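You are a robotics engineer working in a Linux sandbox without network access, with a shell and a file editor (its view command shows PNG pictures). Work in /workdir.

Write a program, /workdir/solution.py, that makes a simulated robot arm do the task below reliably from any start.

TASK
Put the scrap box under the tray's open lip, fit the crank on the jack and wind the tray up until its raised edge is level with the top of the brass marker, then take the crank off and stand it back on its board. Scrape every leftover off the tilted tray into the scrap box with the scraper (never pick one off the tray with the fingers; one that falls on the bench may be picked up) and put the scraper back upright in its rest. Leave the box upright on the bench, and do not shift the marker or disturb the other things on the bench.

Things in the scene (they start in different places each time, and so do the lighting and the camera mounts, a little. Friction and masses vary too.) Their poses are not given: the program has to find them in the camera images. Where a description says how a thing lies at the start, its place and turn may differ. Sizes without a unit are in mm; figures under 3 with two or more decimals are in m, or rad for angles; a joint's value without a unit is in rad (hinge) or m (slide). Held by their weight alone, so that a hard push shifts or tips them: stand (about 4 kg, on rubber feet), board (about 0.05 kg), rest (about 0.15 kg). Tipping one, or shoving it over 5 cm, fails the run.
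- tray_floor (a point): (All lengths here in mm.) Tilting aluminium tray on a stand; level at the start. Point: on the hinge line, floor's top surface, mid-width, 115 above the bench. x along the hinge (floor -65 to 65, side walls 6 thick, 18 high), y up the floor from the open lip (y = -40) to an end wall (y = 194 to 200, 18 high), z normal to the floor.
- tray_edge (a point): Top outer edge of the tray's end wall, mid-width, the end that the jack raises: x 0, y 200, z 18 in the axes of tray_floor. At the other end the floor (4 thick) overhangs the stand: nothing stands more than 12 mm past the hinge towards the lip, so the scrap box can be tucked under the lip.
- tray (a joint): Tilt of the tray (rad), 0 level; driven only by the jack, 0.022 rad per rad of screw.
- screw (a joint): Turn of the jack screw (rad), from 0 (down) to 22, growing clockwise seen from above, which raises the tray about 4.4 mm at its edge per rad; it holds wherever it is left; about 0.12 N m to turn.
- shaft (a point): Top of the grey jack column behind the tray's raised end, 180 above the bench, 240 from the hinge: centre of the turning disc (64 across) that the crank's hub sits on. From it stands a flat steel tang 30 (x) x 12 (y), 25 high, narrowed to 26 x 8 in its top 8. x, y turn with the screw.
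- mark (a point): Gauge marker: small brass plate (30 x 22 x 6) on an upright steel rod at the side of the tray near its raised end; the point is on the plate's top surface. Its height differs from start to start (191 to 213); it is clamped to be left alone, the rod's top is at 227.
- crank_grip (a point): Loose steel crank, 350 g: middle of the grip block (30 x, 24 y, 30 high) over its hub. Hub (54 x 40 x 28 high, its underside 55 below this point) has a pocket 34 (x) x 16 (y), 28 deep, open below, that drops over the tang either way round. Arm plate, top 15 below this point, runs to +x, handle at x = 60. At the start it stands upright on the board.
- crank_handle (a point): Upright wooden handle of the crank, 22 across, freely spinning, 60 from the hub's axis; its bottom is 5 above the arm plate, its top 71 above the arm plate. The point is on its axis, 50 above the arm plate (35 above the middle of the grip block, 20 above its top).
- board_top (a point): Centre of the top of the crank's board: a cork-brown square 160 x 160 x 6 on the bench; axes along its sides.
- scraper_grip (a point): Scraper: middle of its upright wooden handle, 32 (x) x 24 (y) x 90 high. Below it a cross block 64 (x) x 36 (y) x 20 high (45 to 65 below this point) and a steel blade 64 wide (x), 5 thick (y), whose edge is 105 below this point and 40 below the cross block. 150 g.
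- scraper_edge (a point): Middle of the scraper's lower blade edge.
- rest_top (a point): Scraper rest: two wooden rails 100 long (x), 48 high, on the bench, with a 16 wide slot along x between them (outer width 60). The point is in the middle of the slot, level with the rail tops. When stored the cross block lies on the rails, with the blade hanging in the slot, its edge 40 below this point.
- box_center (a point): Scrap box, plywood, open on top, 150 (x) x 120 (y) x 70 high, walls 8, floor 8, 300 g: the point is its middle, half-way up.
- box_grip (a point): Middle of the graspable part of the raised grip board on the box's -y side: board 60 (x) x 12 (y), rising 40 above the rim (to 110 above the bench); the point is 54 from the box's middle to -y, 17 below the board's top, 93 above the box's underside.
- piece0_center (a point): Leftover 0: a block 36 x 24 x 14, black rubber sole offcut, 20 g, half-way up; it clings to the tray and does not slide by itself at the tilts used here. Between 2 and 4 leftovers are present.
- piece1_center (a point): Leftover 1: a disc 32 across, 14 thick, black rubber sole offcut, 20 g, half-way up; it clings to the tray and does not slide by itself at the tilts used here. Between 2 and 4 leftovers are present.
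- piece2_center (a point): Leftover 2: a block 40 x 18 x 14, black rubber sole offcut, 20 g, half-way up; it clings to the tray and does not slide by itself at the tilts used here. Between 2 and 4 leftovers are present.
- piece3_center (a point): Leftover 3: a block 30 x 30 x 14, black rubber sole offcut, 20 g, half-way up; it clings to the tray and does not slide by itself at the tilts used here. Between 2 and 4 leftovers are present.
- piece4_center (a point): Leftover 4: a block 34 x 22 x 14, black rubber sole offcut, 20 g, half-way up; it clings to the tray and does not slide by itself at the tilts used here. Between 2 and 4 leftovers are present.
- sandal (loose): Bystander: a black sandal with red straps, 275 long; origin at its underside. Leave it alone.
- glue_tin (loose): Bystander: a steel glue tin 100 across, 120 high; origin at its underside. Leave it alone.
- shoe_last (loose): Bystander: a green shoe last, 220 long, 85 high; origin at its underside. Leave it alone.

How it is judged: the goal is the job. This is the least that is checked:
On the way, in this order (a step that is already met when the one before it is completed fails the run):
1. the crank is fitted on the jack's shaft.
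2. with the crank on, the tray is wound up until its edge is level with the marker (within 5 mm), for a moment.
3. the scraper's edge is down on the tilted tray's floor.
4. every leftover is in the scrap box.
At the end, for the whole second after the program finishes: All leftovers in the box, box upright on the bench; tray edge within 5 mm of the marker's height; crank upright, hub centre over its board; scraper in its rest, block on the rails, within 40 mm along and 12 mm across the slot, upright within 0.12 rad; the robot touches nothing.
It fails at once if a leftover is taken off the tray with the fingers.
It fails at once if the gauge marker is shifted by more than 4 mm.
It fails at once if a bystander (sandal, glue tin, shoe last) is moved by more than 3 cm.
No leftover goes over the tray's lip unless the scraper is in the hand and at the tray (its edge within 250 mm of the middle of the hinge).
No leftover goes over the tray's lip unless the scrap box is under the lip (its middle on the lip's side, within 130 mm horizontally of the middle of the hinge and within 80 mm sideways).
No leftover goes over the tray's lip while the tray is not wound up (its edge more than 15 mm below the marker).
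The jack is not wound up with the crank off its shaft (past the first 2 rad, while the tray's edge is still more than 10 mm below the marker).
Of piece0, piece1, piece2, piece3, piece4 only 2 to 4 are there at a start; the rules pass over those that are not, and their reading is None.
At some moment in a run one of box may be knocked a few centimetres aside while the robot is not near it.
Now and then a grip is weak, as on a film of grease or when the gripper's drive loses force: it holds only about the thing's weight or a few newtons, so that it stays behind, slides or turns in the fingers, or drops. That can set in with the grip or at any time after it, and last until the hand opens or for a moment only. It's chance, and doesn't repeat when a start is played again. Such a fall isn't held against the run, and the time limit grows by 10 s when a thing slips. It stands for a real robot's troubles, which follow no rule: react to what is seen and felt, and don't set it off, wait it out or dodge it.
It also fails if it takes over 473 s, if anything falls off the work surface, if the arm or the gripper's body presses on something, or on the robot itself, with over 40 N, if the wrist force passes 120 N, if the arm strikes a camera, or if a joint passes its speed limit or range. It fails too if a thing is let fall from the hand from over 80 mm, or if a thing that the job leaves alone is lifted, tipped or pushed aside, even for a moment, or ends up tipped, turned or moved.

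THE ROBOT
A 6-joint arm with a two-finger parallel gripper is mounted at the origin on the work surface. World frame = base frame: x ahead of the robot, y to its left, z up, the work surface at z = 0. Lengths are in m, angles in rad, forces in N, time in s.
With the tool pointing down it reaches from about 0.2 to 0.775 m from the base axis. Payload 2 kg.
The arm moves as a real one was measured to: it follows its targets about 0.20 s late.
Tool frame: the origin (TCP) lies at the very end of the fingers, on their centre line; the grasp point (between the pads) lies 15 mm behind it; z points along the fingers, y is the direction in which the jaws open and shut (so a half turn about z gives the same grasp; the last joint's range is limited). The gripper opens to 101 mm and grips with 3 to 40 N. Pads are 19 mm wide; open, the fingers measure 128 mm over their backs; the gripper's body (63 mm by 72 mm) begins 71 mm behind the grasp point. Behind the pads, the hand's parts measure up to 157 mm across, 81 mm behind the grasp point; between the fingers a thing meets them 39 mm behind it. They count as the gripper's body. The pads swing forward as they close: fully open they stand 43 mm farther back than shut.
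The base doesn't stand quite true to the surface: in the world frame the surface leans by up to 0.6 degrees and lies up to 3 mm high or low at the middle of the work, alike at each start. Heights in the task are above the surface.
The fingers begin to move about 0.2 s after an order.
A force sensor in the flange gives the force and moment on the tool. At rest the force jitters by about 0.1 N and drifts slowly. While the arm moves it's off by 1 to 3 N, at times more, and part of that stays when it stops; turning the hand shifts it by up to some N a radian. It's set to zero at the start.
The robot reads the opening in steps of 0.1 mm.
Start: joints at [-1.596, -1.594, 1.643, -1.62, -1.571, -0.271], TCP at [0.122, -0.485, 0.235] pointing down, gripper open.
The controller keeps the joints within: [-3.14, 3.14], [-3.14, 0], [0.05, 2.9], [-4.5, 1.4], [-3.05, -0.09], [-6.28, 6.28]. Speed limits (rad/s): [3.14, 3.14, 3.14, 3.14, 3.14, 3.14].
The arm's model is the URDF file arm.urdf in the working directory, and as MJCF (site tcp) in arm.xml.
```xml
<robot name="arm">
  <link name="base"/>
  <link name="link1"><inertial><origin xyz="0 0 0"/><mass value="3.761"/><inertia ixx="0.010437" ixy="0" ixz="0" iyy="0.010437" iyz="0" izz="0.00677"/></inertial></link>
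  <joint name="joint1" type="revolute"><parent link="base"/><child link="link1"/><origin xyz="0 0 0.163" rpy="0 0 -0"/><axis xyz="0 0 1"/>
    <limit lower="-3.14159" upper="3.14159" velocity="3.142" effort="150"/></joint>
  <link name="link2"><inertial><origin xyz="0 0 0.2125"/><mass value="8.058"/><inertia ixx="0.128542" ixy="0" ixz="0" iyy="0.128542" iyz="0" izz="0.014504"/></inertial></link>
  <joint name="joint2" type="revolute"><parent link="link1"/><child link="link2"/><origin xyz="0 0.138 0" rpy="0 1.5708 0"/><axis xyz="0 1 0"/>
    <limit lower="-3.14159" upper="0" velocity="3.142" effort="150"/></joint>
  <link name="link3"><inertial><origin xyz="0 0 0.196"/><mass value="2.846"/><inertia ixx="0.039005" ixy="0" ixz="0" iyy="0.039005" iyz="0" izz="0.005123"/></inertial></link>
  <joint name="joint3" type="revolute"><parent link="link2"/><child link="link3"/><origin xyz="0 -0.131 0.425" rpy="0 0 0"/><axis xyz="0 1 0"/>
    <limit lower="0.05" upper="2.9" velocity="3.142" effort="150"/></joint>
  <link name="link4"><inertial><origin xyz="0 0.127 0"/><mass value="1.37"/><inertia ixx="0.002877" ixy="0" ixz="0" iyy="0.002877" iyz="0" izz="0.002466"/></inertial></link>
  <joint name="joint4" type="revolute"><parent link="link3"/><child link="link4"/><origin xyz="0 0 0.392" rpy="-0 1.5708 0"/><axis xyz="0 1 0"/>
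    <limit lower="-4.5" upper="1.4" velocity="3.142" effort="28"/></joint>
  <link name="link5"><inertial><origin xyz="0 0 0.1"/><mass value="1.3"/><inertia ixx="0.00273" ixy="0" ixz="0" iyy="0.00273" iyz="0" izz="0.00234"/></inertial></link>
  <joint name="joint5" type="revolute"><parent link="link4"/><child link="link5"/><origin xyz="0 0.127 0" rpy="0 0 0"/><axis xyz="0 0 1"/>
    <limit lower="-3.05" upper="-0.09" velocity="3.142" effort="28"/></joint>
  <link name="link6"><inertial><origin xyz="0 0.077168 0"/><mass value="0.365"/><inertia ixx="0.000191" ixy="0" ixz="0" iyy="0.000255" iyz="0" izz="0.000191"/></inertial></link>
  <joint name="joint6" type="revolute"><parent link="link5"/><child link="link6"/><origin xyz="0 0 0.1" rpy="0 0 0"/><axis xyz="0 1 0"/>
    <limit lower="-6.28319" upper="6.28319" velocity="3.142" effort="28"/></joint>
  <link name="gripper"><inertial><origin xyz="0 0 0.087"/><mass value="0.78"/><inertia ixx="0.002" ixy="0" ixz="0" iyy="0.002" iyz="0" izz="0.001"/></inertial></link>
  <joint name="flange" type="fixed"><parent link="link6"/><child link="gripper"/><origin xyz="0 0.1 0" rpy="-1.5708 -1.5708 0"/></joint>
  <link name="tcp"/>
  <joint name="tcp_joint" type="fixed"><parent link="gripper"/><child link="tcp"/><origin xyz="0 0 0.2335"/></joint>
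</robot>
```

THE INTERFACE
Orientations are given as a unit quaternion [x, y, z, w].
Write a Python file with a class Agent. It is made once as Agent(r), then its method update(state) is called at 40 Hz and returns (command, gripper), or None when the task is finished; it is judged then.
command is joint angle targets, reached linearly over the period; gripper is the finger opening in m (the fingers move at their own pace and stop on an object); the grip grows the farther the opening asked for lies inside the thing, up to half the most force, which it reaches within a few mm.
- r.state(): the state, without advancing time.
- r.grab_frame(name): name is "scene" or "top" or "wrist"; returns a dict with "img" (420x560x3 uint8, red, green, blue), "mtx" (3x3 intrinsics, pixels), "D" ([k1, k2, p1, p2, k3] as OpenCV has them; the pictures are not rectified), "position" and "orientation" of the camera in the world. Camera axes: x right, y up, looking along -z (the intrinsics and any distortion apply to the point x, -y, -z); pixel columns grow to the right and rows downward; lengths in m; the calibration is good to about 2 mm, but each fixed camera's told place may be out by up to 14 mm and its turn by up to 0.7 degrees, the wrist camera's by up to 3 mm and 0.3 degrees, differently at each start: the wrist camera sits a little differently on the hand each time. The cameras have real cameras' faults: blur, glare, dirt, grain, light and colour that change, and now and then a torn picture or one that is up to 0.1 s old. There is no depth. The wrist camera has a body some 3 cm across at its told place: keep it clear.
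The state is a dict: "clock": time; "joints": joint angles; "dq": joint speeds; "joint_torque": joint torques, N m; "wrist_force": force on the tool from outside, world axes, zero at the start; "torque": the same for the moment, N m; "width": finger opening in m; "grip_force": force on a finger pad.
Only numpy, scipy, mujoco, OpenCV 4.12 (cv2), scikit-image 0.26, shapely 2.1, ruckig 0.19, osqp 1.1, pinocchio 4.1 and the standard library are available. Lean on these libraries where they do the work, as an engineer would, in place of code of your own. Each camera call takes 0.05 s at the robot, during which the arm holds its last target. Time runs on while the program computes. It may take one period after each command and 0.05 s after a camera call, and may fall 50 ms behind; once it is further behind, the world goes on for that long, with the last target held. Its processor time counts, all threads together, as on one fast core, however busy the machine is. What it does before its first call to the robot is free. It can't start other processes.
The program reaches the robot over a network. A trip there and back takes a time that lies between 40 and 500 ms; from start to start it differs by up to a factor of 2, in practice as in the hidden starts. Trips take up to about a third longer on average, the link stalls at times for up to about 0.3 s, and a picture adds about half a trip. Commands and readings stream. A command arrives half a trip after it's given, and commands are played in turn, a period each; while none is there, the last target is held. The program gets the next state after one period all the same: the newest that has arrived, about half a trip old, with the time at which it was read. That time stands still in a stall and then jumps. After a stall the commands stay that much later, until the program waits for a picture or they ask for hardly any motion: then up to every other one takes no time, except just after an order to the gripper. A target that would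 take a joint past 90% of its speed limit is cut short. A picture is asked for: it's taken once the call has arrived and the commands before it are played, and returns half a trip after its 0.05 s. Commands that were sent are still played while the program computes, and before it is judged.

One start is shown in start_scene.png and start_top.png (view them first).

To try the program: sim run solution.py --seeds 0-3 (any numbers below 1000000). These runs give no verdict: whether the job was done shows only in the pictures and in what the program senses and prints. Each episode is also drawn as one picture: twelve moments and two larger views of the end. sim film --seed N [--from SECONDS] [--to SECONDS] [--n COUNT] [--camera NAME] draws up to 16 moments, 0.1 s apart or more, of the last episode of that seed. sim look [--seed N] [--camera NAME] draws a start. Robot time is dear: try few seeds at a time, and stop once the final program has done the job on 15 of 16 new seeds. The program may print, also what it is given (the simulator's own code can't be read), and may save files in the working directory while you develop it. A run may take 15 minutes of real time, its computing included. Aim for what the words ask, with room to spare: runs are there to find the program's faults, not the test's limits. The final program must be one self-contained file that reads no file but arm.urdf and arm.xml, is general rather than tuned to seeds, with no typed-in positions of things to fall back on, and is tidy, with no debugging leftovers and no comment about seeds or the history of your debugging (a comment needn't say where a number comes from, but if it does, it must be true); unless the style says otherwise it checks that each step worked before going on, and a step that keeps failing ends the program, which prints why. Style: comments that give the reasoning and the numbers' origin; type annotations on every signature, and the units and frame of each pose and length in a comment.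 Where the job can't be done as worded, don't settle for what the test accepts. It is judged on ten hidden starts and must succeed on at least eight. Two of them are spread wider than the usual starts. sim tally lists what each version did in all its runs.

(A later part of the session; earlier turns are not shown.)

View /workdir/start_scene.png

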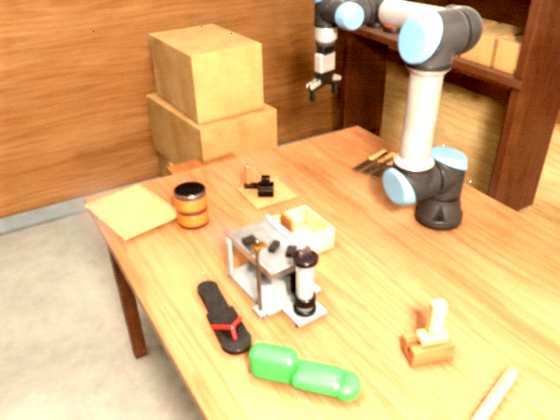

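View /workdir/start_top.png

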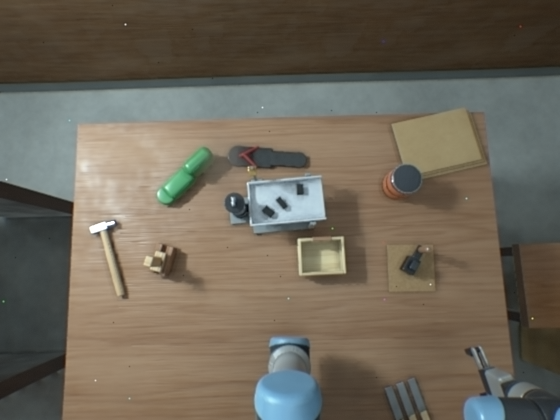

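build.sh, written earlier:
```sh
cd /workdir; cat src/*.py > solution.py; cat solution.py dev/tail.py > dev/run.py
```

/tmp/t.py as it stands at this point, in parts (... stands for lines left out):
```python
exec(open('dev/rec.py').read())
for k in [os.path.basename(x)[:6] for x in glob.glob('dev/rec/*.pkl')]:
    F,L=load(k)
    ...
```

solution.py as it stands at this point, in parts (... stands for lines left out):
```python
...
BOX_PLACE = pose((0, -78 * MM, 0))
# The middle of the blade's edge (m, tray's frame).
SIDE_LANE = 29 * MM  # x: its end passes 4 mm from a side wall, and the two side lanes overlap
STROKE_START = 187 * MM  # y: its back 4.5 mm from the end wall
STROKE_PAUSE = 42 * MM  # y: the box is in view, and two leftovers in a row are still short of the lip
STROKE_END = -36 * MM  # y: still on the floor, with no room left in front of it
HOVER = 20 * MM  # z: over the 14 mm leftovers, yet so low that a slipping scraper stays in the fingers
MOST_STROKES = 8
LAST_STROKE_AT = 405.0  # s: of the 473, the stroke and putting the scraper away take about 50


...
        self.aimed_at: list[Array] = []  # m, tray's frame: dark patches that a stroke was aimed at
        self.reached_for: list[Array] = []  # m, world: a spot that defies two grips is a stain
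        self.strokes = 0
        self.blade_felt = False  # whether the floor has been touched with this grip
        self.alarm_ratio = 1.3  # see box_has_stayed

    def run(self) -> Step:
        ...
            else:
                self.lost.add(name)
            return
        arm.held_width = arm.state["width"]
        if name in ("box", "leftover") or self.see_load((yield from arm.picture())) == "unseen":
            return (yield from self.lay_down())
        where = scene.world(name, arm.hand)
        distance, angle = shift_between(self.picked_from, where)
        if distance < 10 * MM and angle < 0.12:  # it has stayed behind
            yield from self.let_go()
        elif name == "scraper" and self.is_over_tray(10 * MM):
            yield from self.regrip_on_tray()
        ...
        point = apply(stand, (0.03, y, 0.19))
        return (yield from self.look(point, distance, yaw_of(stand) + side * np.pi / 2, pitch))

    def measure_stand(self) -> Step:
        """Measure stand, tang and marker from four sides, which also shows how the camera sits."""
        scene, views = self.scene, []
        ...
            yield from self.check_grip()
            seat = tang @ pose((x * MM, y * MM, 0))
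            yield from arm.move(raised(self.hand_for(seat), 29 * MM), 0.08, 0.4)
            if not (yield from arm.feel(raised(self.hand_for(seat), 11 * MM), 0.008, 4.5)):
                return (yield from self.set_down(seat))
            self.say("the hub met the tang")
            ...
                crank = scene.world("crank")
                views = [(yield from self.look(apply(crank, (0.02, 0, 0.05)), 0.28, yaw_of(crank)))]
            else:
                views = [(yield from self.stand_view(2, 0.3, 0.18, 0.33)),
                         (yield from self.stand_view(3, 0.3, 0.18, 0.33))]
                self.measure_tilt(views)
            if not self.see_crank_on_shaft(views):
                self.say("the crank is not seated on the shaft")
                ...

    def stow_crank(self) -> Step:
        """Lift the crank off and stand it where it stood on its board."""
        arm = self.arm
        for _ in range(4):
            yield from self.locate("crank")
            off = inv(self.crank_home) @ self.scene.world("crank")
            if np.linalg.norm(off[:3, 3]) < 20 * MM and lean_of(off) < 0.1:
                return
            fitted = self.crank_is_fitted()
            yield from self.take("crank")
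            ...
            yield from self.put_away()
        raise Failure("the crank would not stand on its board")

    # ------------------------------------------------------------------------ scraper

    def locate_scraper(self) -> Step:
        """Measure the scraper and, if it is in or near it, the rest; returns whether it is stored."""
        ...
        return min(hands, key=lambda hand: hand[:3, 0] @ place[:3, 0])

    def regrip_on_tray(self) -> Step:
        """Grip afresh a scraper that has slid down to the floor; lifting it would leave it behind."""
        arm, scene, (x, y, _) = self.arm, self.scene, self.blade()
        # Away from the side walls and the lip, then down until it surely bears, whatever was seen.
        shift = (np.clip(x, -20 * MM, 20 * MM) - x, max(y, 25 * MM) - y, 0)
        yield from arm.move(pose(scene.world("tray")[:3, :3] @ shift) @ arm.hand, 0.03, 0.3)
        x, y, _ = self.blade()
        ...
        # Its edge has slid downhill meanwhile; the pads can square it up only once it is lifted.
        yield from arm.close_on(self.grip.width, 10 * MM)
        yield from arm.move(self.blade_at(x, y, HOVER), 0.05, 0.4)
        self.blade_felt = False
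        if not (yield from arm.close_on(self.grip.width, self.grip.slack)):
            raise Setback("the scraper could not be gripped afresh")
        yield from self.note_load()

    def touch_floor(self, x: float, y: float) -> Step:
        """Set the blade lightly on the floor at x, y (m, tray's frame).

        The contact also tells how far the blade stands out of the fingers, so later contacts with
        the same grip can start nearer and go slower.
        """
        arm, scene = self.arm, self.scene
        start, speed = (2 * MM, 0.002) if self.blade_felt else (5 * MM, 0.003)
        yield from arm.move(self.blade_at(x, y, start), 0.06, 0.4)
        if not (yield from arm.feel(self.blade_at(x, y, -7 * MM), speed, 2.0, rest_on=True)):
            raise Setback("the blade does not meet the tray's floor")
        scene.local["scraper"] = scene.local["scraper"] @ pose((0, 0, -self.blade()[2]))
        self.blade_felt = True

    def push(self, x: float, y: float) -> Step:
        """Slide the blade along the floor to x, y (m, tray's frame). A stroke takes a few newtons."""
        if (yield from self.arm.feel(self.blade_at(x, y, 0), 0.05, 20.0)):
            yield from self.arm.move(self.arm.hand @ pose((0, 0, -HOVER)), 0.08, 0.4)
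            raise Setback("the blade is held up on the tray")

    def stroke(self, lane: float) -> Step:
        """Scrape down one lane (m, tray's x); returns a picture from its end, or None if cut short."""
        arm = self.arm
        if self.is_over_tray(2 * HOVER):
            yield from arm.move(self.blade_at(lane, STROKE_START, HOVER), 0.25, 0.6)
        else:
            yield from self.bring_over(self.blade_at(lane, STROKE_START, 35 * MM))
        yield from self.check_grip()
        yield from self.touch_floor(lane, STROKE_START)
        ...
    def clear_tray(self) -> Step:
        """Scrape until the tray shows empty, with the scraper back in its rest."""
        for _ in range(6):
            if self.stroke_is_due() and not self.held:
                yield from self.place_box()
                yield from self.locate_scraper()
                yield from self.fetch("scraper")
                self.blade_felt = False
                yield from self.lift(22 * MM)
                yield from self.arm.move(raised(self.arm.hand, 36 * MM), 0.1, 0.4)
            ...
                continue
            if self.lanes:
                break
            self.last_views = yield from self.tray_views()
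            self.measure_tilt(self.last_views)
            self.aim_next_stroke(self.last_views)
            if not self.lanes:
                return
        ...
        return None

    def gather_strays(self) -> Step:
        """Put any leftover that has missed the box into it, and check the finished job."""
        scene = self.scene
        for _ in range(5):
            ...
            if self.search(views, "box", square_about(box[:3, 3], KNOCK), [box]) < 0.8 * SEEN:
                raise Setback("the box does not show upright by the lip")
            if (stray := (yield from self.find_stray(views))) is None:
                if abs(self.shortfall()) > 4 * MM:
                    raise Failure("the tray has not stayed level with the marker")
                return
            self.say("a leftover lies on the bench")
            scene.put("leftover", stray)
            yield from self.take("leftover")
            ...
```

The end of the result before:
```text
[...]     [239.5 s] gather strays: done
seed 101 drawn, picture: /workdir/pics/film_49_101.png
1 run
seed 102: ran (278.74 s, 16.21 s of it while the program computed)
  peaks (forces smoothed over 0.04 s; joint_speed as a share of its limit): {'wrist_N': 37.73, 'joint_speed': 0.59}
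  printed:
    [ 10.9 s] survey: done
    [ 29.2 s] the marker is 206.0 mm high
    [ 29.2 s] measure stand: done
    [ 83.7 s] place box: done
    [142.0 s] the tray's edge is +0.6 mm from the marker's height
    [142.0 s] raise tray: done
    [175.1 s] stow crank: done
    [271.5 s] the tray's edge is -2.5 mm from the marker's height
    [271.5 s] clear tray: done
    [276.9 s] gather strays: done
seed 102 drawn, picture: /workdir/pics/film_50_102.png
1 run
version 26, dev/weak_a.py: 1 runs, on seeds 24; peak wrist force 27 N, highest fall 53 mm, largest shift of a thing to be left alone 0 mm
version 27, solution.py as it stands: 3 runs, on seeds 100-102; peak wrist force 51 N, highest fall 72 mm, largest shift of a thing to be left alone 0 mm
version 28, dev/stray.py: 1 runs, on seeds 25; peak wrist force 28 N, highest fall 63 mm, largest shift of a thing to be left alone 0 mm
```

```bash
cd /workdir && sim film --seed 100 --from 188 --to 218 --n 16 --camera wrist; sim film --seed 100 --from 245 --to 290 --n 16 --camera wrist
```

View /workdir/pics/part_19_100.png

View /workdir/pics/part_20_100.png

View /workdir/pics/film_48_100.png

View /workdir/pics/film_47_25.png

```text
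picture: /workdir/pics/part_19_100.png
picture: /workdir/pics/part_20_100.png
```

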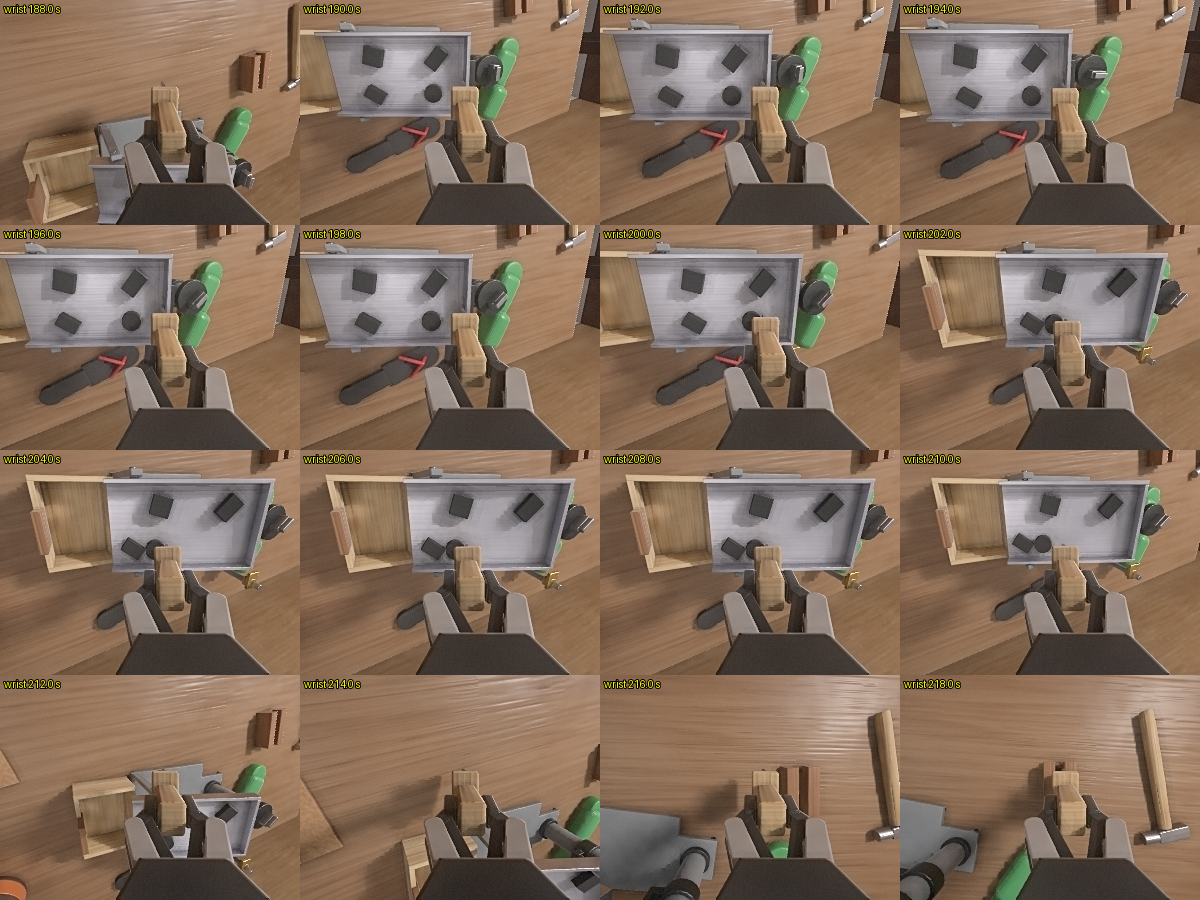

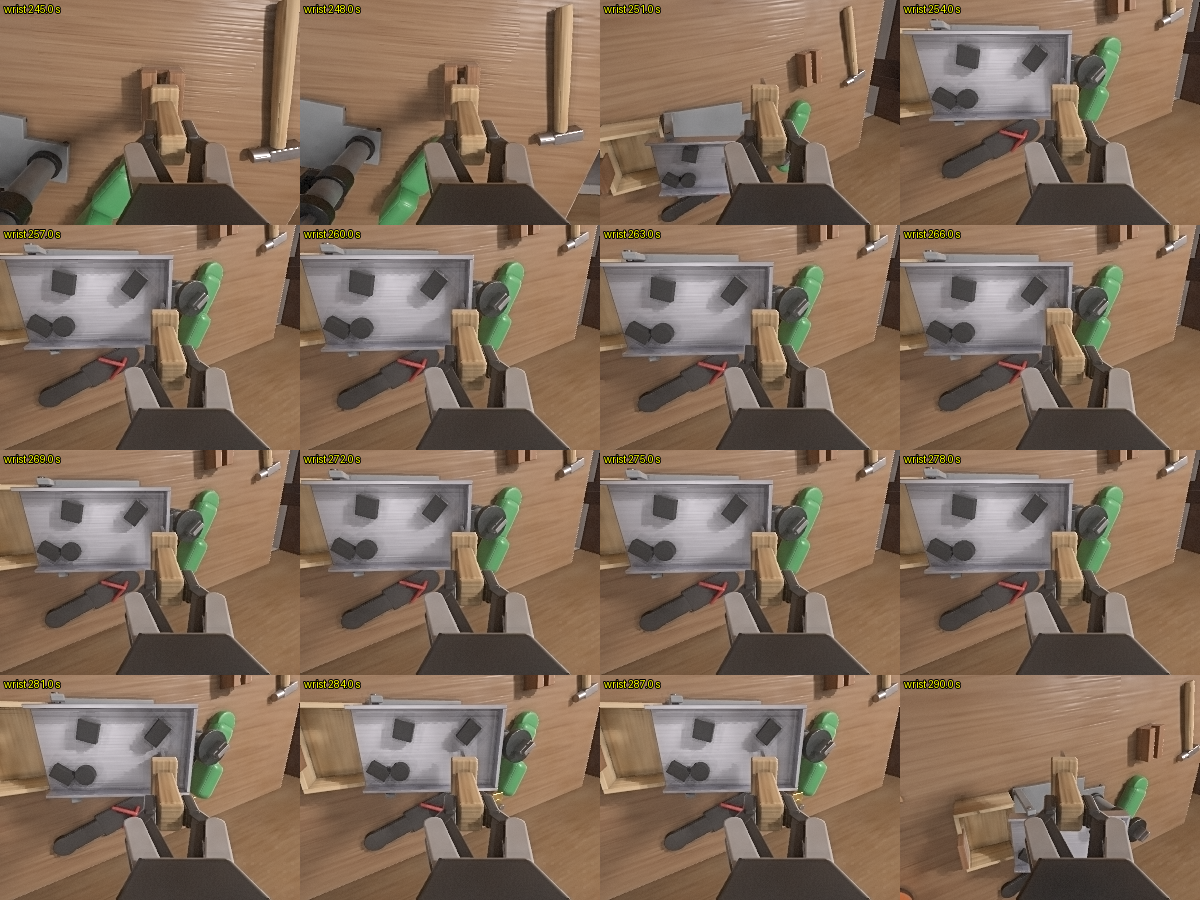

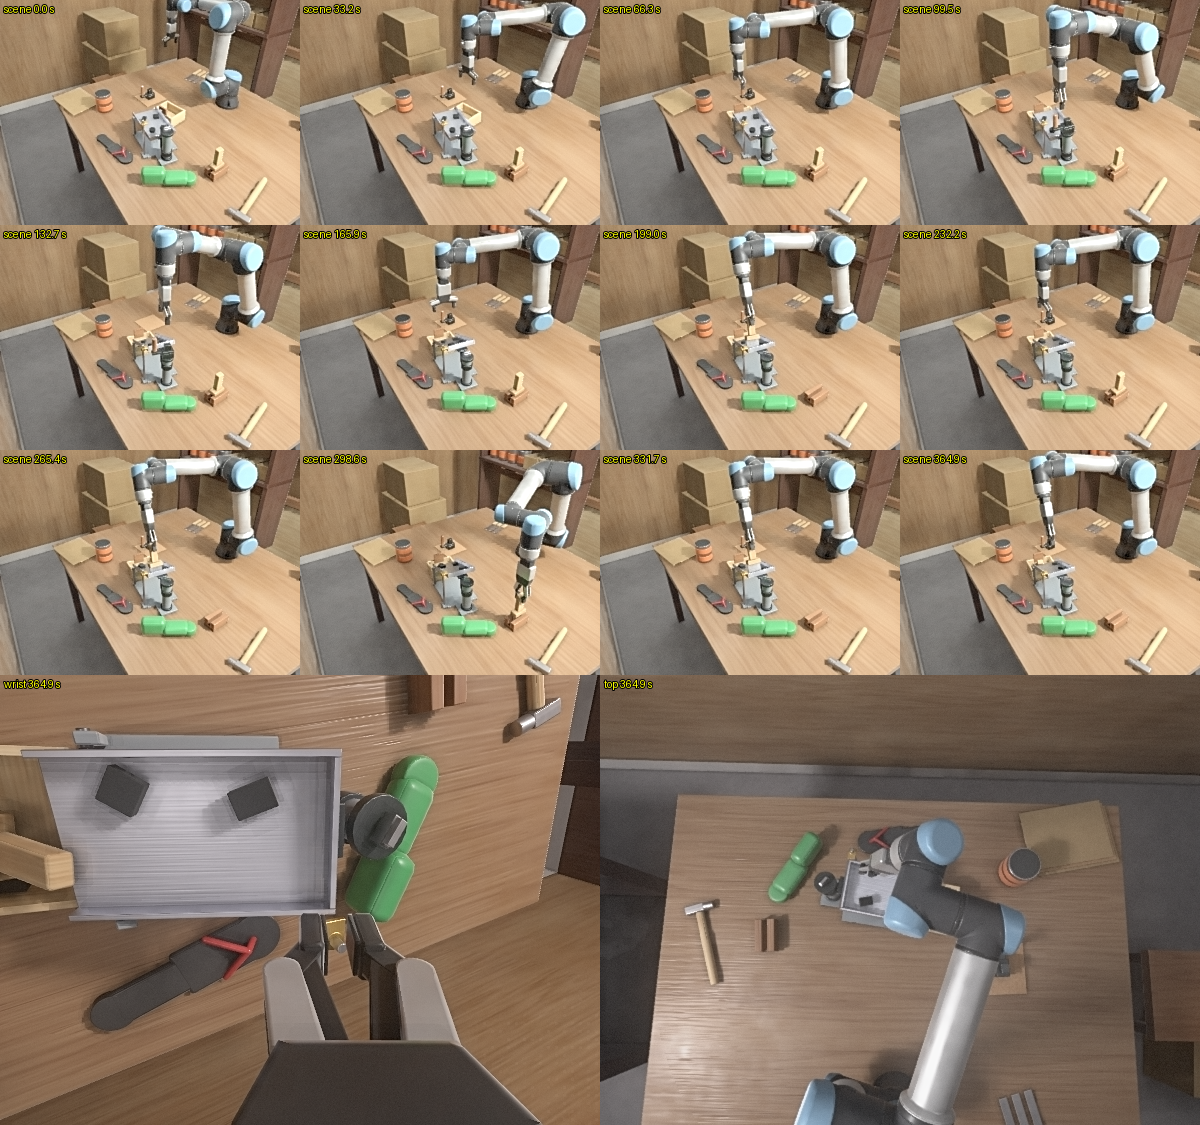

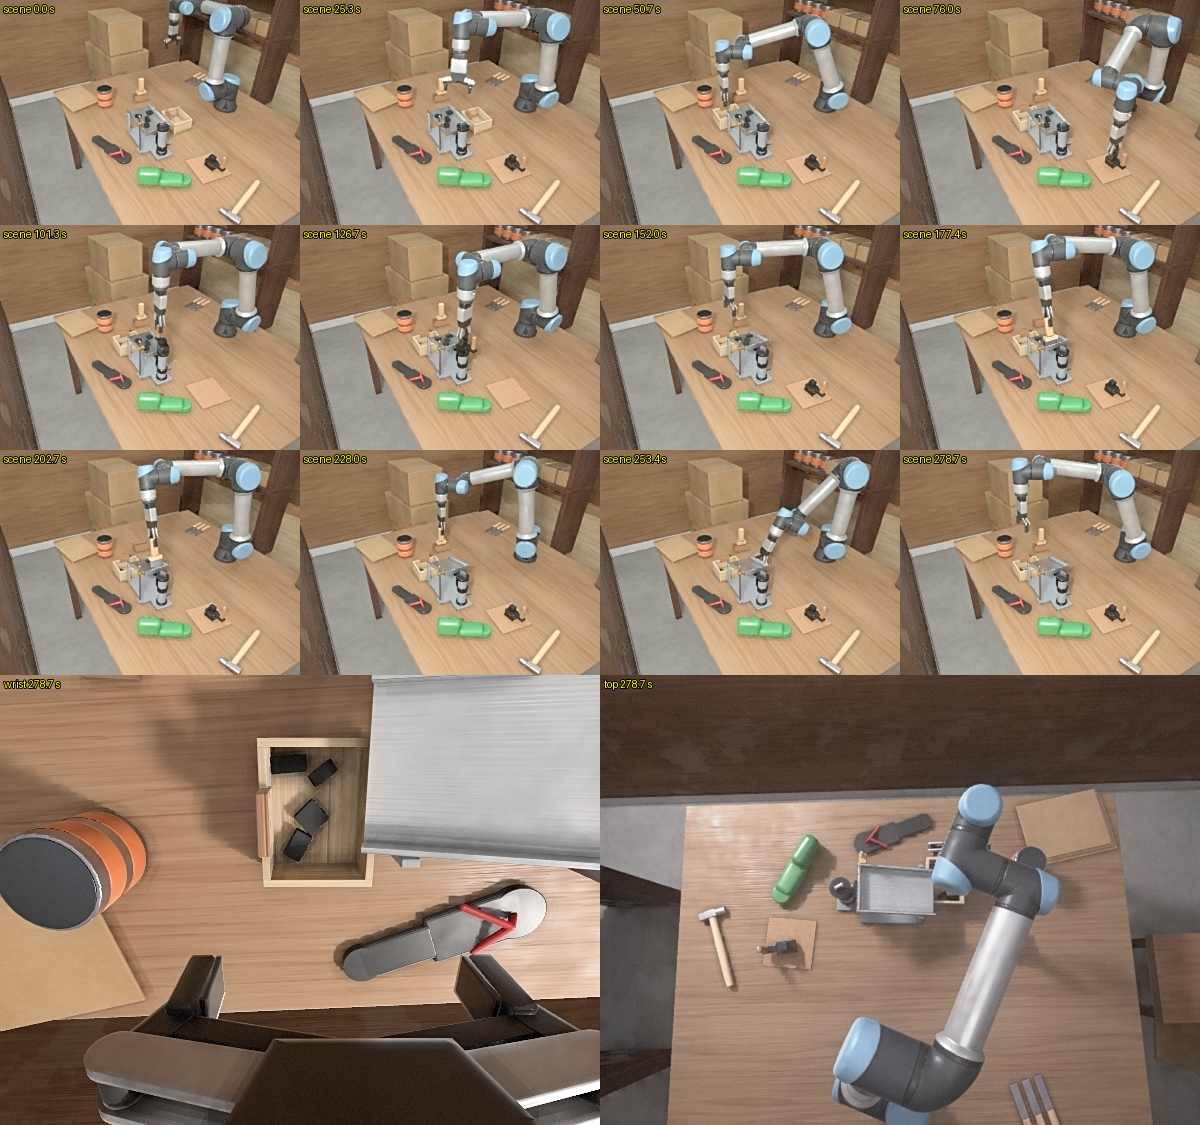

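```bash
cd /workdir && (cat dev/run.py; echo; echo 'TIME_LIMIT = 215') > dev/short.py; sim run dev/short.py --seeds 100 > dev/log_100r.txt 2>&1 &
cd /workdir; cat > /tmp/t7.py <<'E'
exec(open('dev/rec.py').read())
for k in ('989516','46a371','858342','d4787c','7e85f9','e48ef4','eae102','aa64e2','f35de5','5030b2','cd0ec6','4935af'):
    F,L=load(k)
    h=[f for f in F if f['parent'].get('scraper')=='hand' and scene_of(f).world('scraper',f['hand'])[2,3]>.1]
    res=[]
    for f in h:
        sc=scene_of(f); b=apply(inv(sc.world('tray')),sc.world('scraper',f['hand'])[:3,3])
        if b[1]>.1:
            turns = [{"tang": SHAFT @ pose(rotvec=(0, 0, a))} for a in np.arange(-15, 15) * np.pi / 30]
            s=sc.choose([f['view']], turns, {"tang": (0, 0, 0, 0, 0, 0.1)}, 3); res.append((round(f['t']),round(wrap(yaw_of(sc.local['tang']),np.pi),2),round(s,2)))
    f=h[0]; sc=scene_of(f)
    flat=level_grid(np.arange(-.06,.06,.001),np.arange(.08,.193,.001),.007); c,seen=sc.plan_view(f['view'],apply(sc.world('tray'),flat)); l=c.mean(2)
    d=cv2.morphologyEx(((l<.6*np.median(l[seen]))&seen).astype(np.uint8),cv2.MORPH_OPEN,square(13),borderValue=0)>0
    m=(L[:,0]>h[0]['t'])&(L[:,0]<h[-1]['t']); fz=L[m,9]-L[m,9][0]
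    print(k,'top piece y',round(flat[d][:,1].max()*1e3) if d.any() else None,'peak',fz.max().round(1),res[:6])
E
python /tmp/t7.py; wait; sed -n '/stow crank/,$p' dev/log_100r.txt; grep REC dev/log_100r.txt
```

```text
989516 top piece y 149 peak 24.9 [(163, -0.16, 0.47), (185, -0.07, 0.41), (205, -0.06, 0.36), (207, -0.12, 0.48), (228, -0.01, 0.37), (230, -0.12, 0.47)]
46a371 top piece y 157 peak 19.4 [(171, -1.45, 0.47), (191, -1.45, 0.41), (210, -1.5, 0.45)]
858342 top piece y 148 peak 14.1 [(148, -0.16, 0.44), (168, -0.13, 0.46), (186, -0.18, 0.33)]
d4787c top piece y 107 peak 16.8 [(159, 0.64, 0.31), (181, 0.76, 0.39), (202, 0.67, 0.37)]
7e85f9 top piece y 97 peak 16.6 [(185, 0.59, 0.37), (207, 0.62, 0.36), (230, 0.52, 0.37)]
e48ef4 top piece y 145 peak 15.2 [(163, -1.0, 0.39), (184, -1.03, 0.36), (203, -1.1, 0.43)]
eae102 top piece y 156 peak 16.4 [(165, 0.84, 0.29), (186, 0.85, 0.44), (205, 0.9, 0.28)]
aa64e2 top piece y 147 peak 13.3 [(178, 0.08, 0.44), (199, 0.14, 0.39), (217, 0.11, 0.33)]
f35de5 top piece y 147 peak 15.8 [(169, 1.46, 0.41), (189, 1.48, 0.38), (208, 1.41, 0.42)]
5030b2 top piece y 163 peak 14.9 [(164, 0.78, 0.46), (183, 0.82, 0.43), (201, 0.78, 0.4)]
cd0ec6 top piece y 154 peak 26.9 [(191, -0.65, 0.28), (226, -0.09, 0.32), (246, -0.6, 0.42), (265, -0.52, 0.31)]
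4935af top piece y 145 peak 15.1 [(196, -1.07, 0.4), (216, -1.09, 0.36), (234, -1.1, 0.43)]
    [161.8 s] stow crank: done
    [168.5 s] #search [0.51, 0.51, 0.51] box [578.0, -107.8, 2.9, 0.0, 0.0, -8.6]
    [175.1 s] #search [0.51, 0.51] scraper [483.7, 411.5, 7.7, 0.0, 0.0, 4.3]
    [175.1 s] #search [0.45, 0.45] rest [478.6, 411.0, -0.2, 0.0, 0.0, 3.7]
    [182.2 s] #see_load [] scraper firm 
    [190.8 s] #see_load [0.43, 0.43] scraper firm 
    [204.8 s] #see_load [] scraper firm 
    [204.8 s] #search [0.4, 0.4, 0.4] box [577.8, -108.3, 2.9, 0.0, 0.0, -8.2]
    [204.8 s] #stayed True there 0.40
    [210.6 s] #see_load [] scraper firm 
    [213.2 s] #see_load [] scraper firm 
    [215.0 s] stopped: time is up
seed 100 drawn, picture: /workdir/pics/film_51_100.png
1 run
    REC dev/rec/83c4e2.pkl
```

```bash
cd /workdir && cat > /tmp/t8.py <<'E'
exec(open('dev/rec.py').read())
out=[]
for k in ('83c4e2','5030b2','cd0ec6','f35de5','aa64e2','eae102','e48ef4'):
    F,L=load(k)
    for f in [f for f in F if f['parent'].get('scraper')=='hand' and scene_of(f).world('scraper',f['hand'])[2,3]>.1][:4:1]:
        sc=scene_of(f); b=apply(inv(sc.world('tray')),sc.world('scraper',f['hand'])[:3,3])
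        if b[1]<.15: continue
        if k=='83c4e2': out.append(overlay(sc,f['view'],['scraper','tray','tang','stand'],1.7))
        s0=sc.local['scraper'].copy(); t0=sc.local['tray'].copy()
        sc.fit([f['view']],{'scraper':(.004,.0003,.001,.003,.02,.003)}); sc.fit([f['view']],{'tray':(.004,.004,.0005,0,0,0)})
        print(k,round(f['t']),np.round(b*1e3),'scr',np.round((inv(s0)@sc.local['scraper'])[:3,3]*1e3,1),'tray',np.round((inv(t0)@sc.local['tray'])[:3,3]*1e3,1))
    if k=='83c4e2': plot(L,188,215)
mont(out,'dev/m.png',2)
E
python /tmp/t8.py
```

View /workdir/dev/m.png

View /workdir/dev/p.png

```text
83c4e2 191 [ 29. 187.  35.] scr [-0.9  0.1  0.2] tray [-0.3 -0.3 -0.3]
83c4e2 213 [-29. 187.  20.] scr [-0.9  0.2 -0.2] tray [ 0.3 -0.2 -0.2]
5030b2 164 [ 29. 187.  35.] scr [ 1.4 -0.3  0.2] tray [-0.4  0.3 -0.1]
5030b2 183 [-29. 187.  20.] scr [ 1.9 -0.3  0.2] tray [-0.2  0.  -0.2]
cd0ec6 191 [ 29. 187.  35.] scr [ 0.7  0.4 -0.4] tray [-0.2  0.8 -0.3]
f35de5 169 [ 29. 187.  35.] scr [0.9 0.3 0.1] tray [-0.3  0.1 -0. ]
f35de5 189 [-29. 187.  20.] scr [0.3 0.2 0.2] tray [-0.1 -0.2 -0.2]
aa64e2 178 [ 29. 187.  35.] scr [-1.1  0.1  0.4] tray [-0.3 -0.   0.2]
aa64e2 199 [-29. 187.  20.] scr [-0.7  0.2  0.1] tray [ 0.1 -0.4 -0.1]
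eae102 165 [ 29. 187.  35.] scr [-0.5 -0.3  0.2] tray [-0.4  0.1  0. ]
eae102 186 [-29. 187.  20.] scr [-0.  -0.3  0.2] tray [-0.3  0.3 -0.1]
e48ef4 163 [ 29. 187.  35.] scr [-0.1 -0.4 -0.3] tray [-0.4  0.  -0.1]
e48ef4 184 [-29. 187.  20.] scr [ 0.2 -0.3  0.2] tray [ 0.1 -0.1 -0.1]
```

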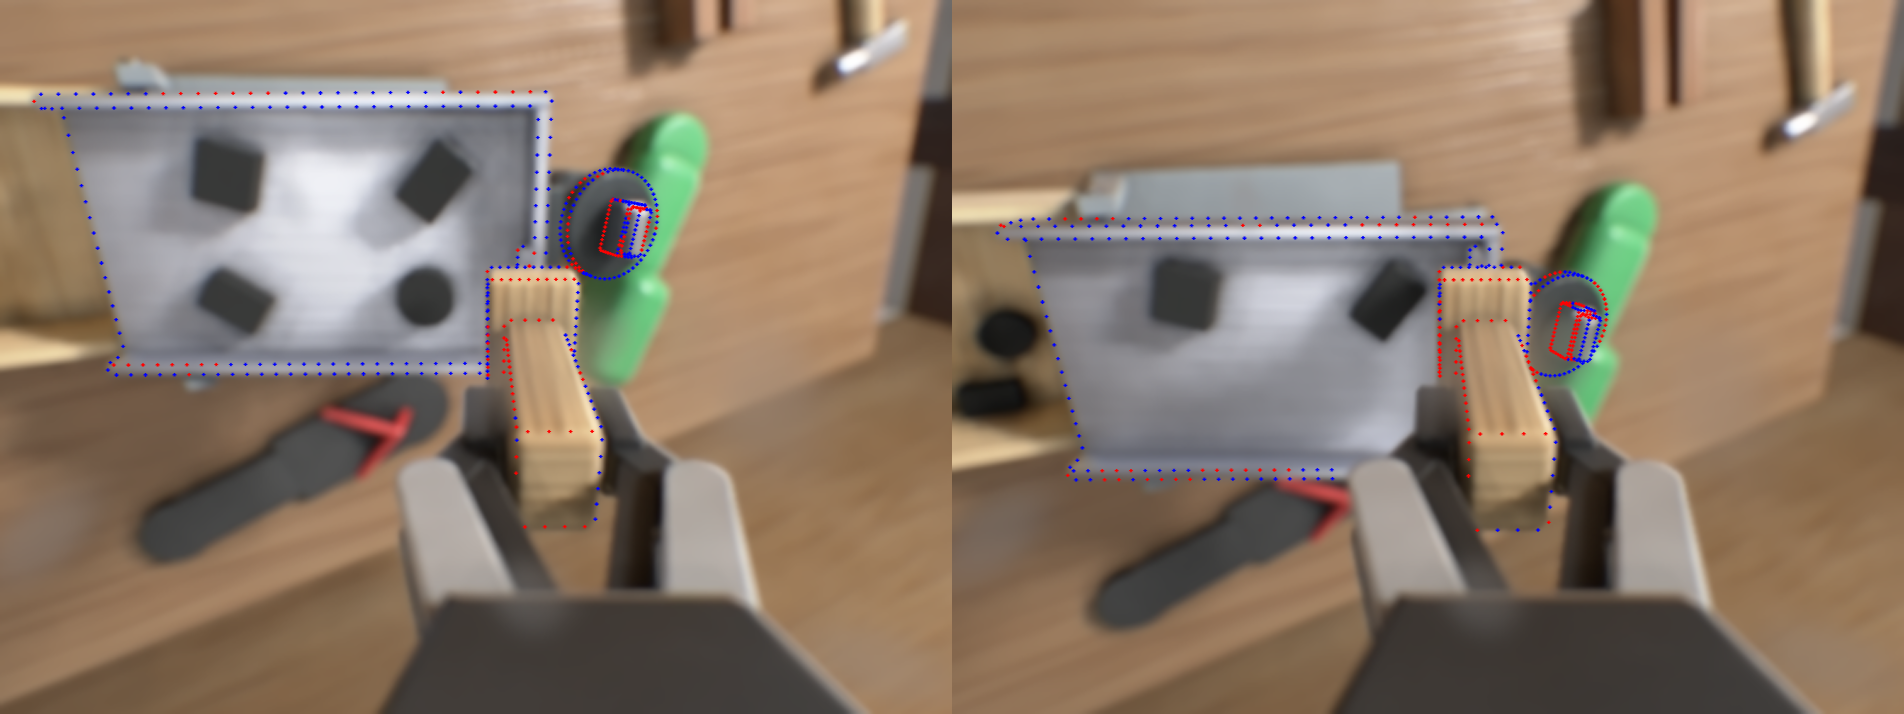

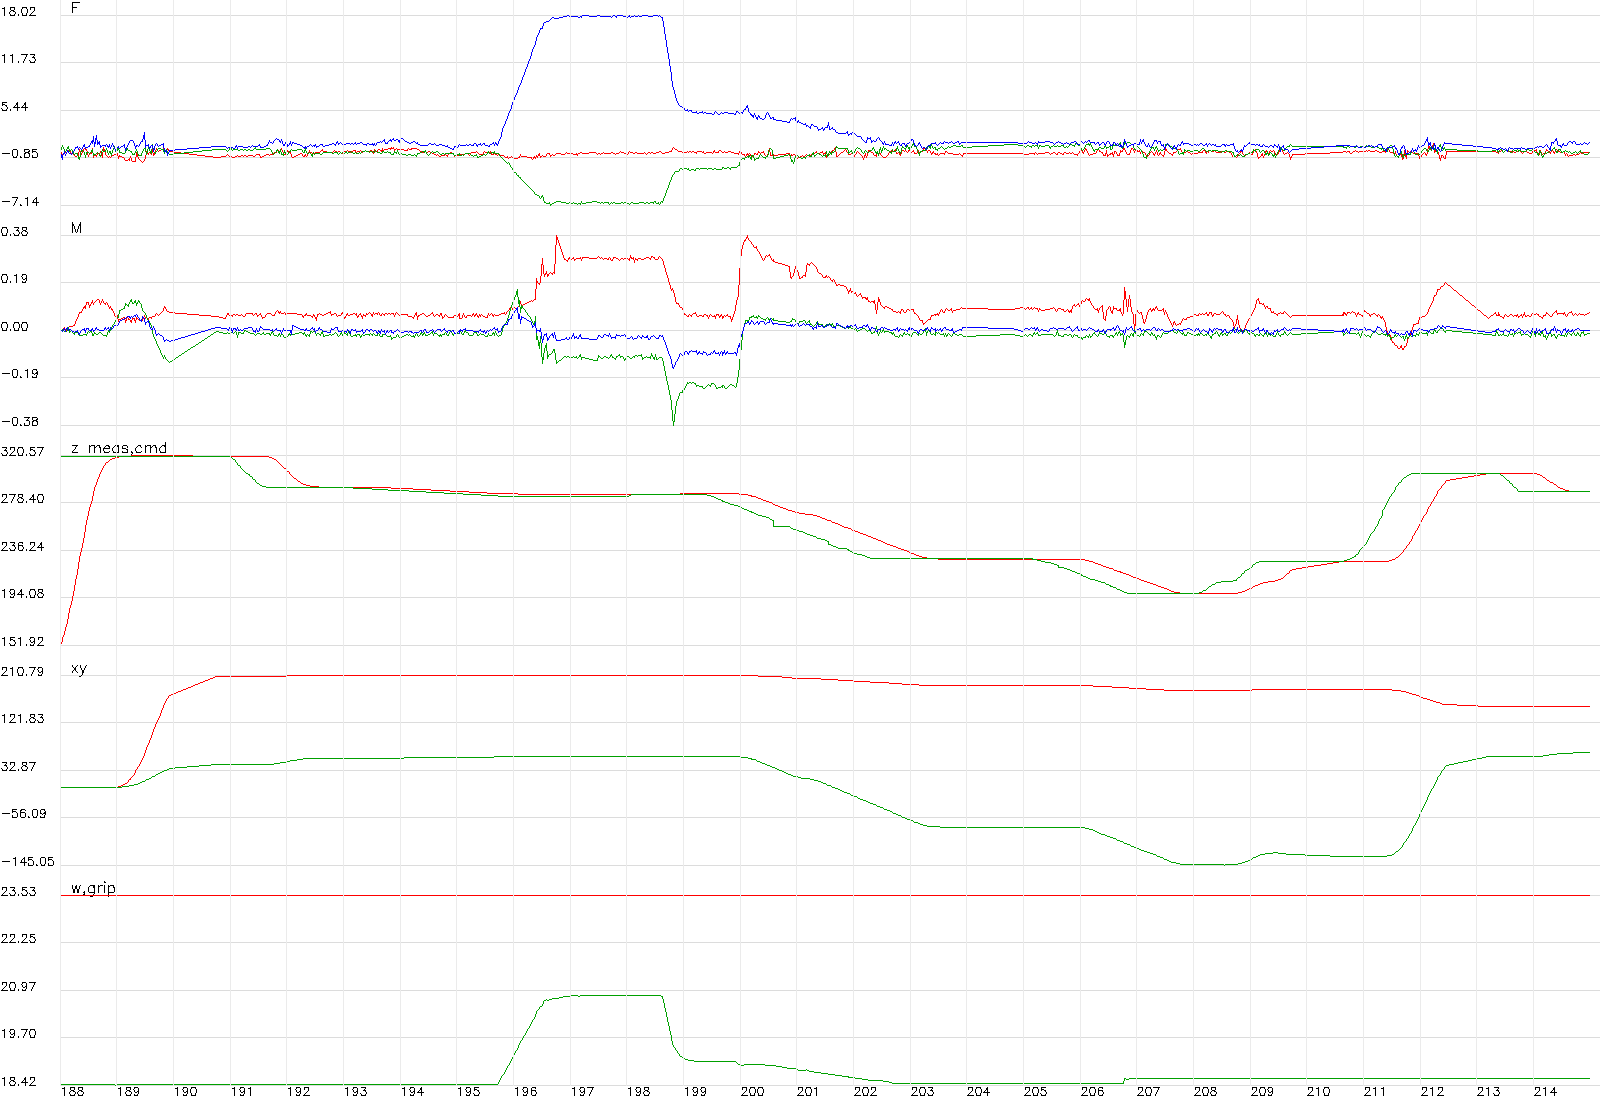

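```bash
cd /workdir && python - <<'E'
p='src/f_job.py'; s=open(p).read()
s=s.replace('''STROKE_START = 187 * MM  # y: its back 4.5 mm from the end wall
''','''INNER_LANE = 14 * MM  # x: for coming down, so that it misses the side walls even after a small slip
STROKE_START = 182 * MM  # y: its back 9.5 mm from the end wall; leftovers were seen up to 163 mm
''')
s=s.replace('''        self.blade_felt = False  # whether the floor has been touched with this grip
''','').replace("        self.blade_felt = False\n        if not (yield","        if not (yield").replace("                self.blade_felt = False\n","")
a=s.index("    def touch_floor("); b=s.index("    def push(")
s=s[:a]+'''    def touch_floor(self, x: float, y: float) -> Step:
        """Set the blade lightly on the floor at x, y (m, tray's frame), coming from the inner lane.

        It goes slowly, since about 27 N (0.12 N m over 4.4 mm per rad) would drive the jack back.
        The contact also tells how far the blade stands out of the fingers.
        """
        arm, scene, above = self.arm, self.scene, 7 * MM
        yield from arm.move(self.blade_at(self.blade()[0], y, above), 0.06, 0.4)
        yield from arm.move(self.blade_at(x, y, above), 0.06, 0.4)
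        if not (yield from arm.feel(self.blade_at(x, y, -above), 0.0025, 2.0, rest_on=True)):
            raise Setback("the blade does not meet the tray's floor")
        scene.local["scraper"] = scene.local["scraper"] @ pose((0, 0, -self.blade()[2]))

'''+s[b:]
s=s.replace('''        arm = self.arm
        if self.is_over_tray(2 * HOVER):
            yield from arm.move(self.blade_at(lane, STROKE_START, HOVER), 0.25, 0.6)
        else:
            yield from self.bring_over(self.blade_at(lane, STROKE_START, 35 * MM))
''','''        arm, inner = self.arm, np.clip(lane, -INNER_LANE, INNER_LANE)
        if self.is_over_tray(2 * HOVER):
            yield from arm.move(self.blade_at(inner, STROKE_START, HOVER), 0.25, 0.6)
        else:
            yield from self.bring_over(self.blade_at(inner, STROKE_START, 35 * MM))
''')
s=s.replace('''            yield from self.arm.move(self.arm.hand @ pose((0, 0, -HOVER)), 0.08, 0.4)
            raise Setback("the blade is held''','''            raise Setback("the blade is held''')
s=s.replace('''        arm.held_width = arm.state["width"]
        if name in''','''        arm.held_width = arm.state["width"]
        if name == "scraper":  # lift it a little off the tray, to see whether it comes along
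            seen_at, scene.local[name] = scene.local[name], inv(self.grip.hand)
            short = HOVER - self.blade()[2] if self.is_over_tray(HOVER) else 0.0
            scene.local[name] = seen_at
            yield from arm.move(arm.hand @ pose((0, 0, -short)), 0.05, 0.4)
        if name in''')
s=s.replace('''        """Grip afresh a scraper that has slid down to the floor; lifting it would leave it behind."""''','''        """Grip afresh a scraper that has stayed on the floor; lifting on would let it topple."""''')
s=s.replace("shift = (np.clip(x, -20 * MM, 20 * MM) - x,","shift = (np.clip(x, -INNER_LANE, INNER_LANE) - x,")
# level
s=s.replace('''        turns = [{"tang": SHAFT @ pose(rotvec=(0, 0, a))} for a in np.arange(-15, 15) * np.pi / 30]
        tang = scene.choose(views, turns, {"tang": (0, 0, 0, 0, 0, 0.1)}, 3)
''','''        tang = self.measure_tang(views)
''').replace('''    def measure_stand(self)''','''    def jack_views(self) -> Step:
        """Two slanted pictures from different sides, which show the heights at the tray's raised end."""
        return [(yield from self.stand_view(2, 0.3, 0.18, 0.33)),
                (yield from self.stand_view(3, 0.3, 0.18, 0.33))]

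    def measure_tang(self, views: Sequence[View]) -> float:
        """Find how the bare tang is turned; returns its support."""
        turns = [{"tang": SHAFT @ pose(rotvec=(0, 0, a))} for a in np.arange(-15, 15) * np.pi / 30]
        return self.scene.choose(views, turns, {"tang": (0, 0, 0, 0, 0, 0.1)}, 3)

    def measure_stand(self)''').replace('''                views = [(yield from self.stand_view(2, 0.3, 0.18, 0.33)),
                         (yield from self.stand_view(3, 0.3, 0.18, 0.33))]
''','''                views = yield from self.jack_views()
''')
s=s.replace('''    # ------------------------------------------------------------------------ scraper
''','''    def keep_level(self) -> Step:
        """Wind again if the scraper, pressing on the tray, has driven the jack back."""
        views = yield from self.jack_views()
        self.measure_tilt(views)
        if abs(self.shortfall()) > 3 * MM:
            if self.measure_tang(views) < SEEN:
                raise Setback("the tang does not show clearly")
            yield from self.persist(self.raise_tray)
            yield from self.persist(self.stow_crank)

    # ------------------------------------------------------------------------ scraper
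''')
s=s.replace('''            if self.stroke_is_due() and not self.held:
                yield from self.place_box()
''','''            if self.stroke_is_due() and not self.held:
                if "scraper" in self.gripped - self.lost:
                    yield from self.keep_level()
                yield from self.place_box()
''').replace('''            self.last_views = yield from self.tray_views()
            self.measure_tilt(self.last_views)
''','''            yield from self.keep_level()
            self.last_views = yield from self.tray_views()
''').replace('''                if abs(self.shortfall()) > 4 * MM:
                    raise Failure("the tray has not stayed level with the marker")
                return
''','''                return
''').replace('''"""Put any leftover that has missed the box into it, and check the finished job."""''','''"""Check that the box stands by the lip, and put any leftover that has missed it into it."""''')
s=s.replace("LAST_STROKE_AT = 405.0  # s: of the 473, the stroke and putting the scraper away take about 50","LAST_STROKE_AT = 415.0  # s: of the 473, the stroke and putting the scraper away take about 45")
open(p,'w').write(s)
E
sh dev/build.sh; grep -n blade_felt solution.py; sed -n '/    def recover/,/def lay_down/p' src/f_job.py
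# injection: press the tray down after the first stroke
cat > dev/press.py <<'E'

_st = Job.stroke
def _p(s, lane):
    v = yield from _st(s, lane)
    if s.strokes == 1 and not hasattr(s, 'pressed'):
        s.pressed = 1
        yield from s.arm.move(s.blade_at(0, .18, .01), .1, .4)
        yield from s.arm.move(s.blade_at(0, .18, -.013), .004, .4)
        yield from s.arm.move(s.blade_at(0, .18, HOVER), .05, .4)
        s.say('PRESSED')
    return v
Job.stroke = _p
E
cat dev/run.py dev/press.py > dev/press_a.py
(sim run dev/press_a.py --seeds 100 > dev/log_press.txt 2>&1 & for s in 103 104 105; do sim run dev/run.py --seeds $s > dev/log_$s.txt 2>&1 & done; wait); grep -v "#" dev/log_press.txt dev/log_10[345].txt -h;  sim tally | tail -3
```

```text
    def recover(self) -> Step:
        """Deal with whatever is in the hand. A weak grip may stay weak, so it is never trusted again."""
        arm, scene, name = self.arm, self.scene, self.held
        arm.held_width = None
        if name is None:
            if arm.opening < HANDLE_GRIP.width:
                yield from self.let_go()
            return
        yield from arm.wait(0.5)
        yield from arm.fingers_at_rest()
        if arm.state["width"] < arm.opening + 3 * MM:
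            self.say(f"the {name} has left the fingers")
            yield from self.let_go()
            if shift_between(self.picked_from, scene.world(name))[0] < 0.06:  # likely never came along
                scene.put(name, self.picked_from)
            else:
                self.lost.add(name)
            return
        arm.held_width = arm.state["width"]
        if name == "scraper":  # lift it a little off the tray, to see whether it comes along
            seen_at, scene.local[name] = scene.local[name], inv(self.grip.hand)
            short = HOVER - self.blade()[2] if self.is_over_tray(HOVER) else 0.0
            scene.local[name] = seen_at
            yield from arm.move(arm.hand @ pose((0, 0, -short)), 0.05, 0.4)
        if name in ("box", "leftover") or self.see_load((yield from arm.picture())) == "unseen":
            return (yield from self.lay_down())
        where = scene.world(name, arm.hand)
        distance, angle = shift_between(self.picked_from, where)
        if distance < 10 * MM and angle < 0.12:  # it has stayed behind
            yield from self.let_go()
        elif name == "scraper" and self.is_over_tray(10 * MM):
            yield from self.regrip_on_tray()
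        else:
            yield from self.put_away()

    def lay_down(self) -> Step:
seed 100: ran (440.61 s, 26.12 s of it while the program computed)
  peaks (forces smoothed over 0.04 s; joint_speed as a share of its limit): {'wrist_N': 38.69, 'joint_speed': 0.6}
  printed:
    REC dev/rec/c5a312.pkl
    [ 11.1 s] survey: done
    [ 30.6 s] the marker is 212.4 mm high
    [ 30.6 s] measure stand: done
    [ 66.7 s] place box: done
    [128.7 s] the tray's edge is -0.2 mm from the marker's height
    [128.7 s] raise tray: done
    [162.6 s] stow crank: done
    [199.9 s] setback: the blade does not meet the tray's floor
    [228.7 s] the tray's edge is +0.0 mm from the marker's height
    [310.9 s] PRESSED
    [341.3 s] the tray's edge is -9.2 mm from the marker's height
    [379.8 s] the tray's edge is -8.8 mm from the marker's height
    [395.2 s] the tray's edge is -0.5 mm from the marker's height
    [433.8 s] clear tray: done
    [438.8 s] gather strays: done
seed 100 drawn, picture: /workdir/pics/film_55_100.png
1 run
seed 103: ran (245.85 s, 18.79 s of it while the program computed)
  peaks (forces smoothed over 0.04 s; joint_speed as a share of its limit): {'wrist_N': 27.66, 'joint_speed': 0.59}
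  printed:
    REC dev/rec/2d4a33.pkl
    [ 10.1 s] survey: done
    [ 28.1 s] the marker is 209.9 mm high
    [ 28.1 s] measure stand: done
    [ 59.0 s] place box: done
    [113.3 s] the tray's edge is -0.3 mm from the marker's height
    [113.3 s] raise tray: done
    [142.1 s] stow crank: done
    [234.8 s] the tray's edge is -0.5 mm from the marker's height
    [239.6 s] clear tray: done
    [244.2 s] gather strays: done
seed 103 drawn, picture: /workdir/pics/film_53_103.png
1 run
seed 104: ran (238.34 s, 15.12 s of it while the program computed)
  peaks (forces smoothed over 0.04 s; joint_speed as a share of its limit): {'wrist_N': 23.6, 'joint_speed': 0.6}
  printed:
    REC dev/rec/f4b253.pkl
    [  9.7 s] survey: done
    [ 25.8 s] the marker is 199.2 mm high
    [ 25.8 s] measure stand: done
    [ 54.1 s] place box: done
    [106.8 s] the tray's edge is -0.2 mm from the marker's height
    [106.8 s] raise tray: done
    [134.9 s] stow crank: done
    [227.5 s] the tray's edge is -0.5 mm from the marker's height
    [232.2 s] clear tray: done
    [236.7 s] gather strays: done
seed 104 drawn, picture: /workdir/pics/film_52_104.png
1 run
seed 105: ran (257.39 s, 18.07 s of it while the program computed)
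  peaks (forces smoothed over 0.04 s; joint_speed as a share of its limit): {'wrist_N': 26.07, 'joint_speed': 0.59}
  printed:
    REC dev/rec/61987b.pkl
    [  9.8 s] survey: done
    [ 26.3 s] the marker is 199.8 mm high
    [ 26.3 s] measure stand: done
    [ 75.6 s] place box: done
    [127.3 s] the tray's edge is +0.3 mm from the marker's height
    [127.3 s] raise tray: done
    [154.4 s] stow crank: done
    [246.7 s] the tray's edge is -0.1 mm from the marker's height
    [251.2 s] clear tray: done
    [255.8 s] gather strays: done
seed 105 drawn, picture: /workdir/pics/film_54_105.png
1 run
version 30, dev/run.py: 3 runs, on seeds 103-105; peak wrist force 28 N, highest fall 70 mm, largest shift of a thing to be left alone 0 mm
version 31, dev/press_a.py: 1 runs, on seeds 100; peak wrist force 39 N, highest fall 55 mm, largest shift of a thing to be left alone 0 mm
The program as it stands hasn't run.
```

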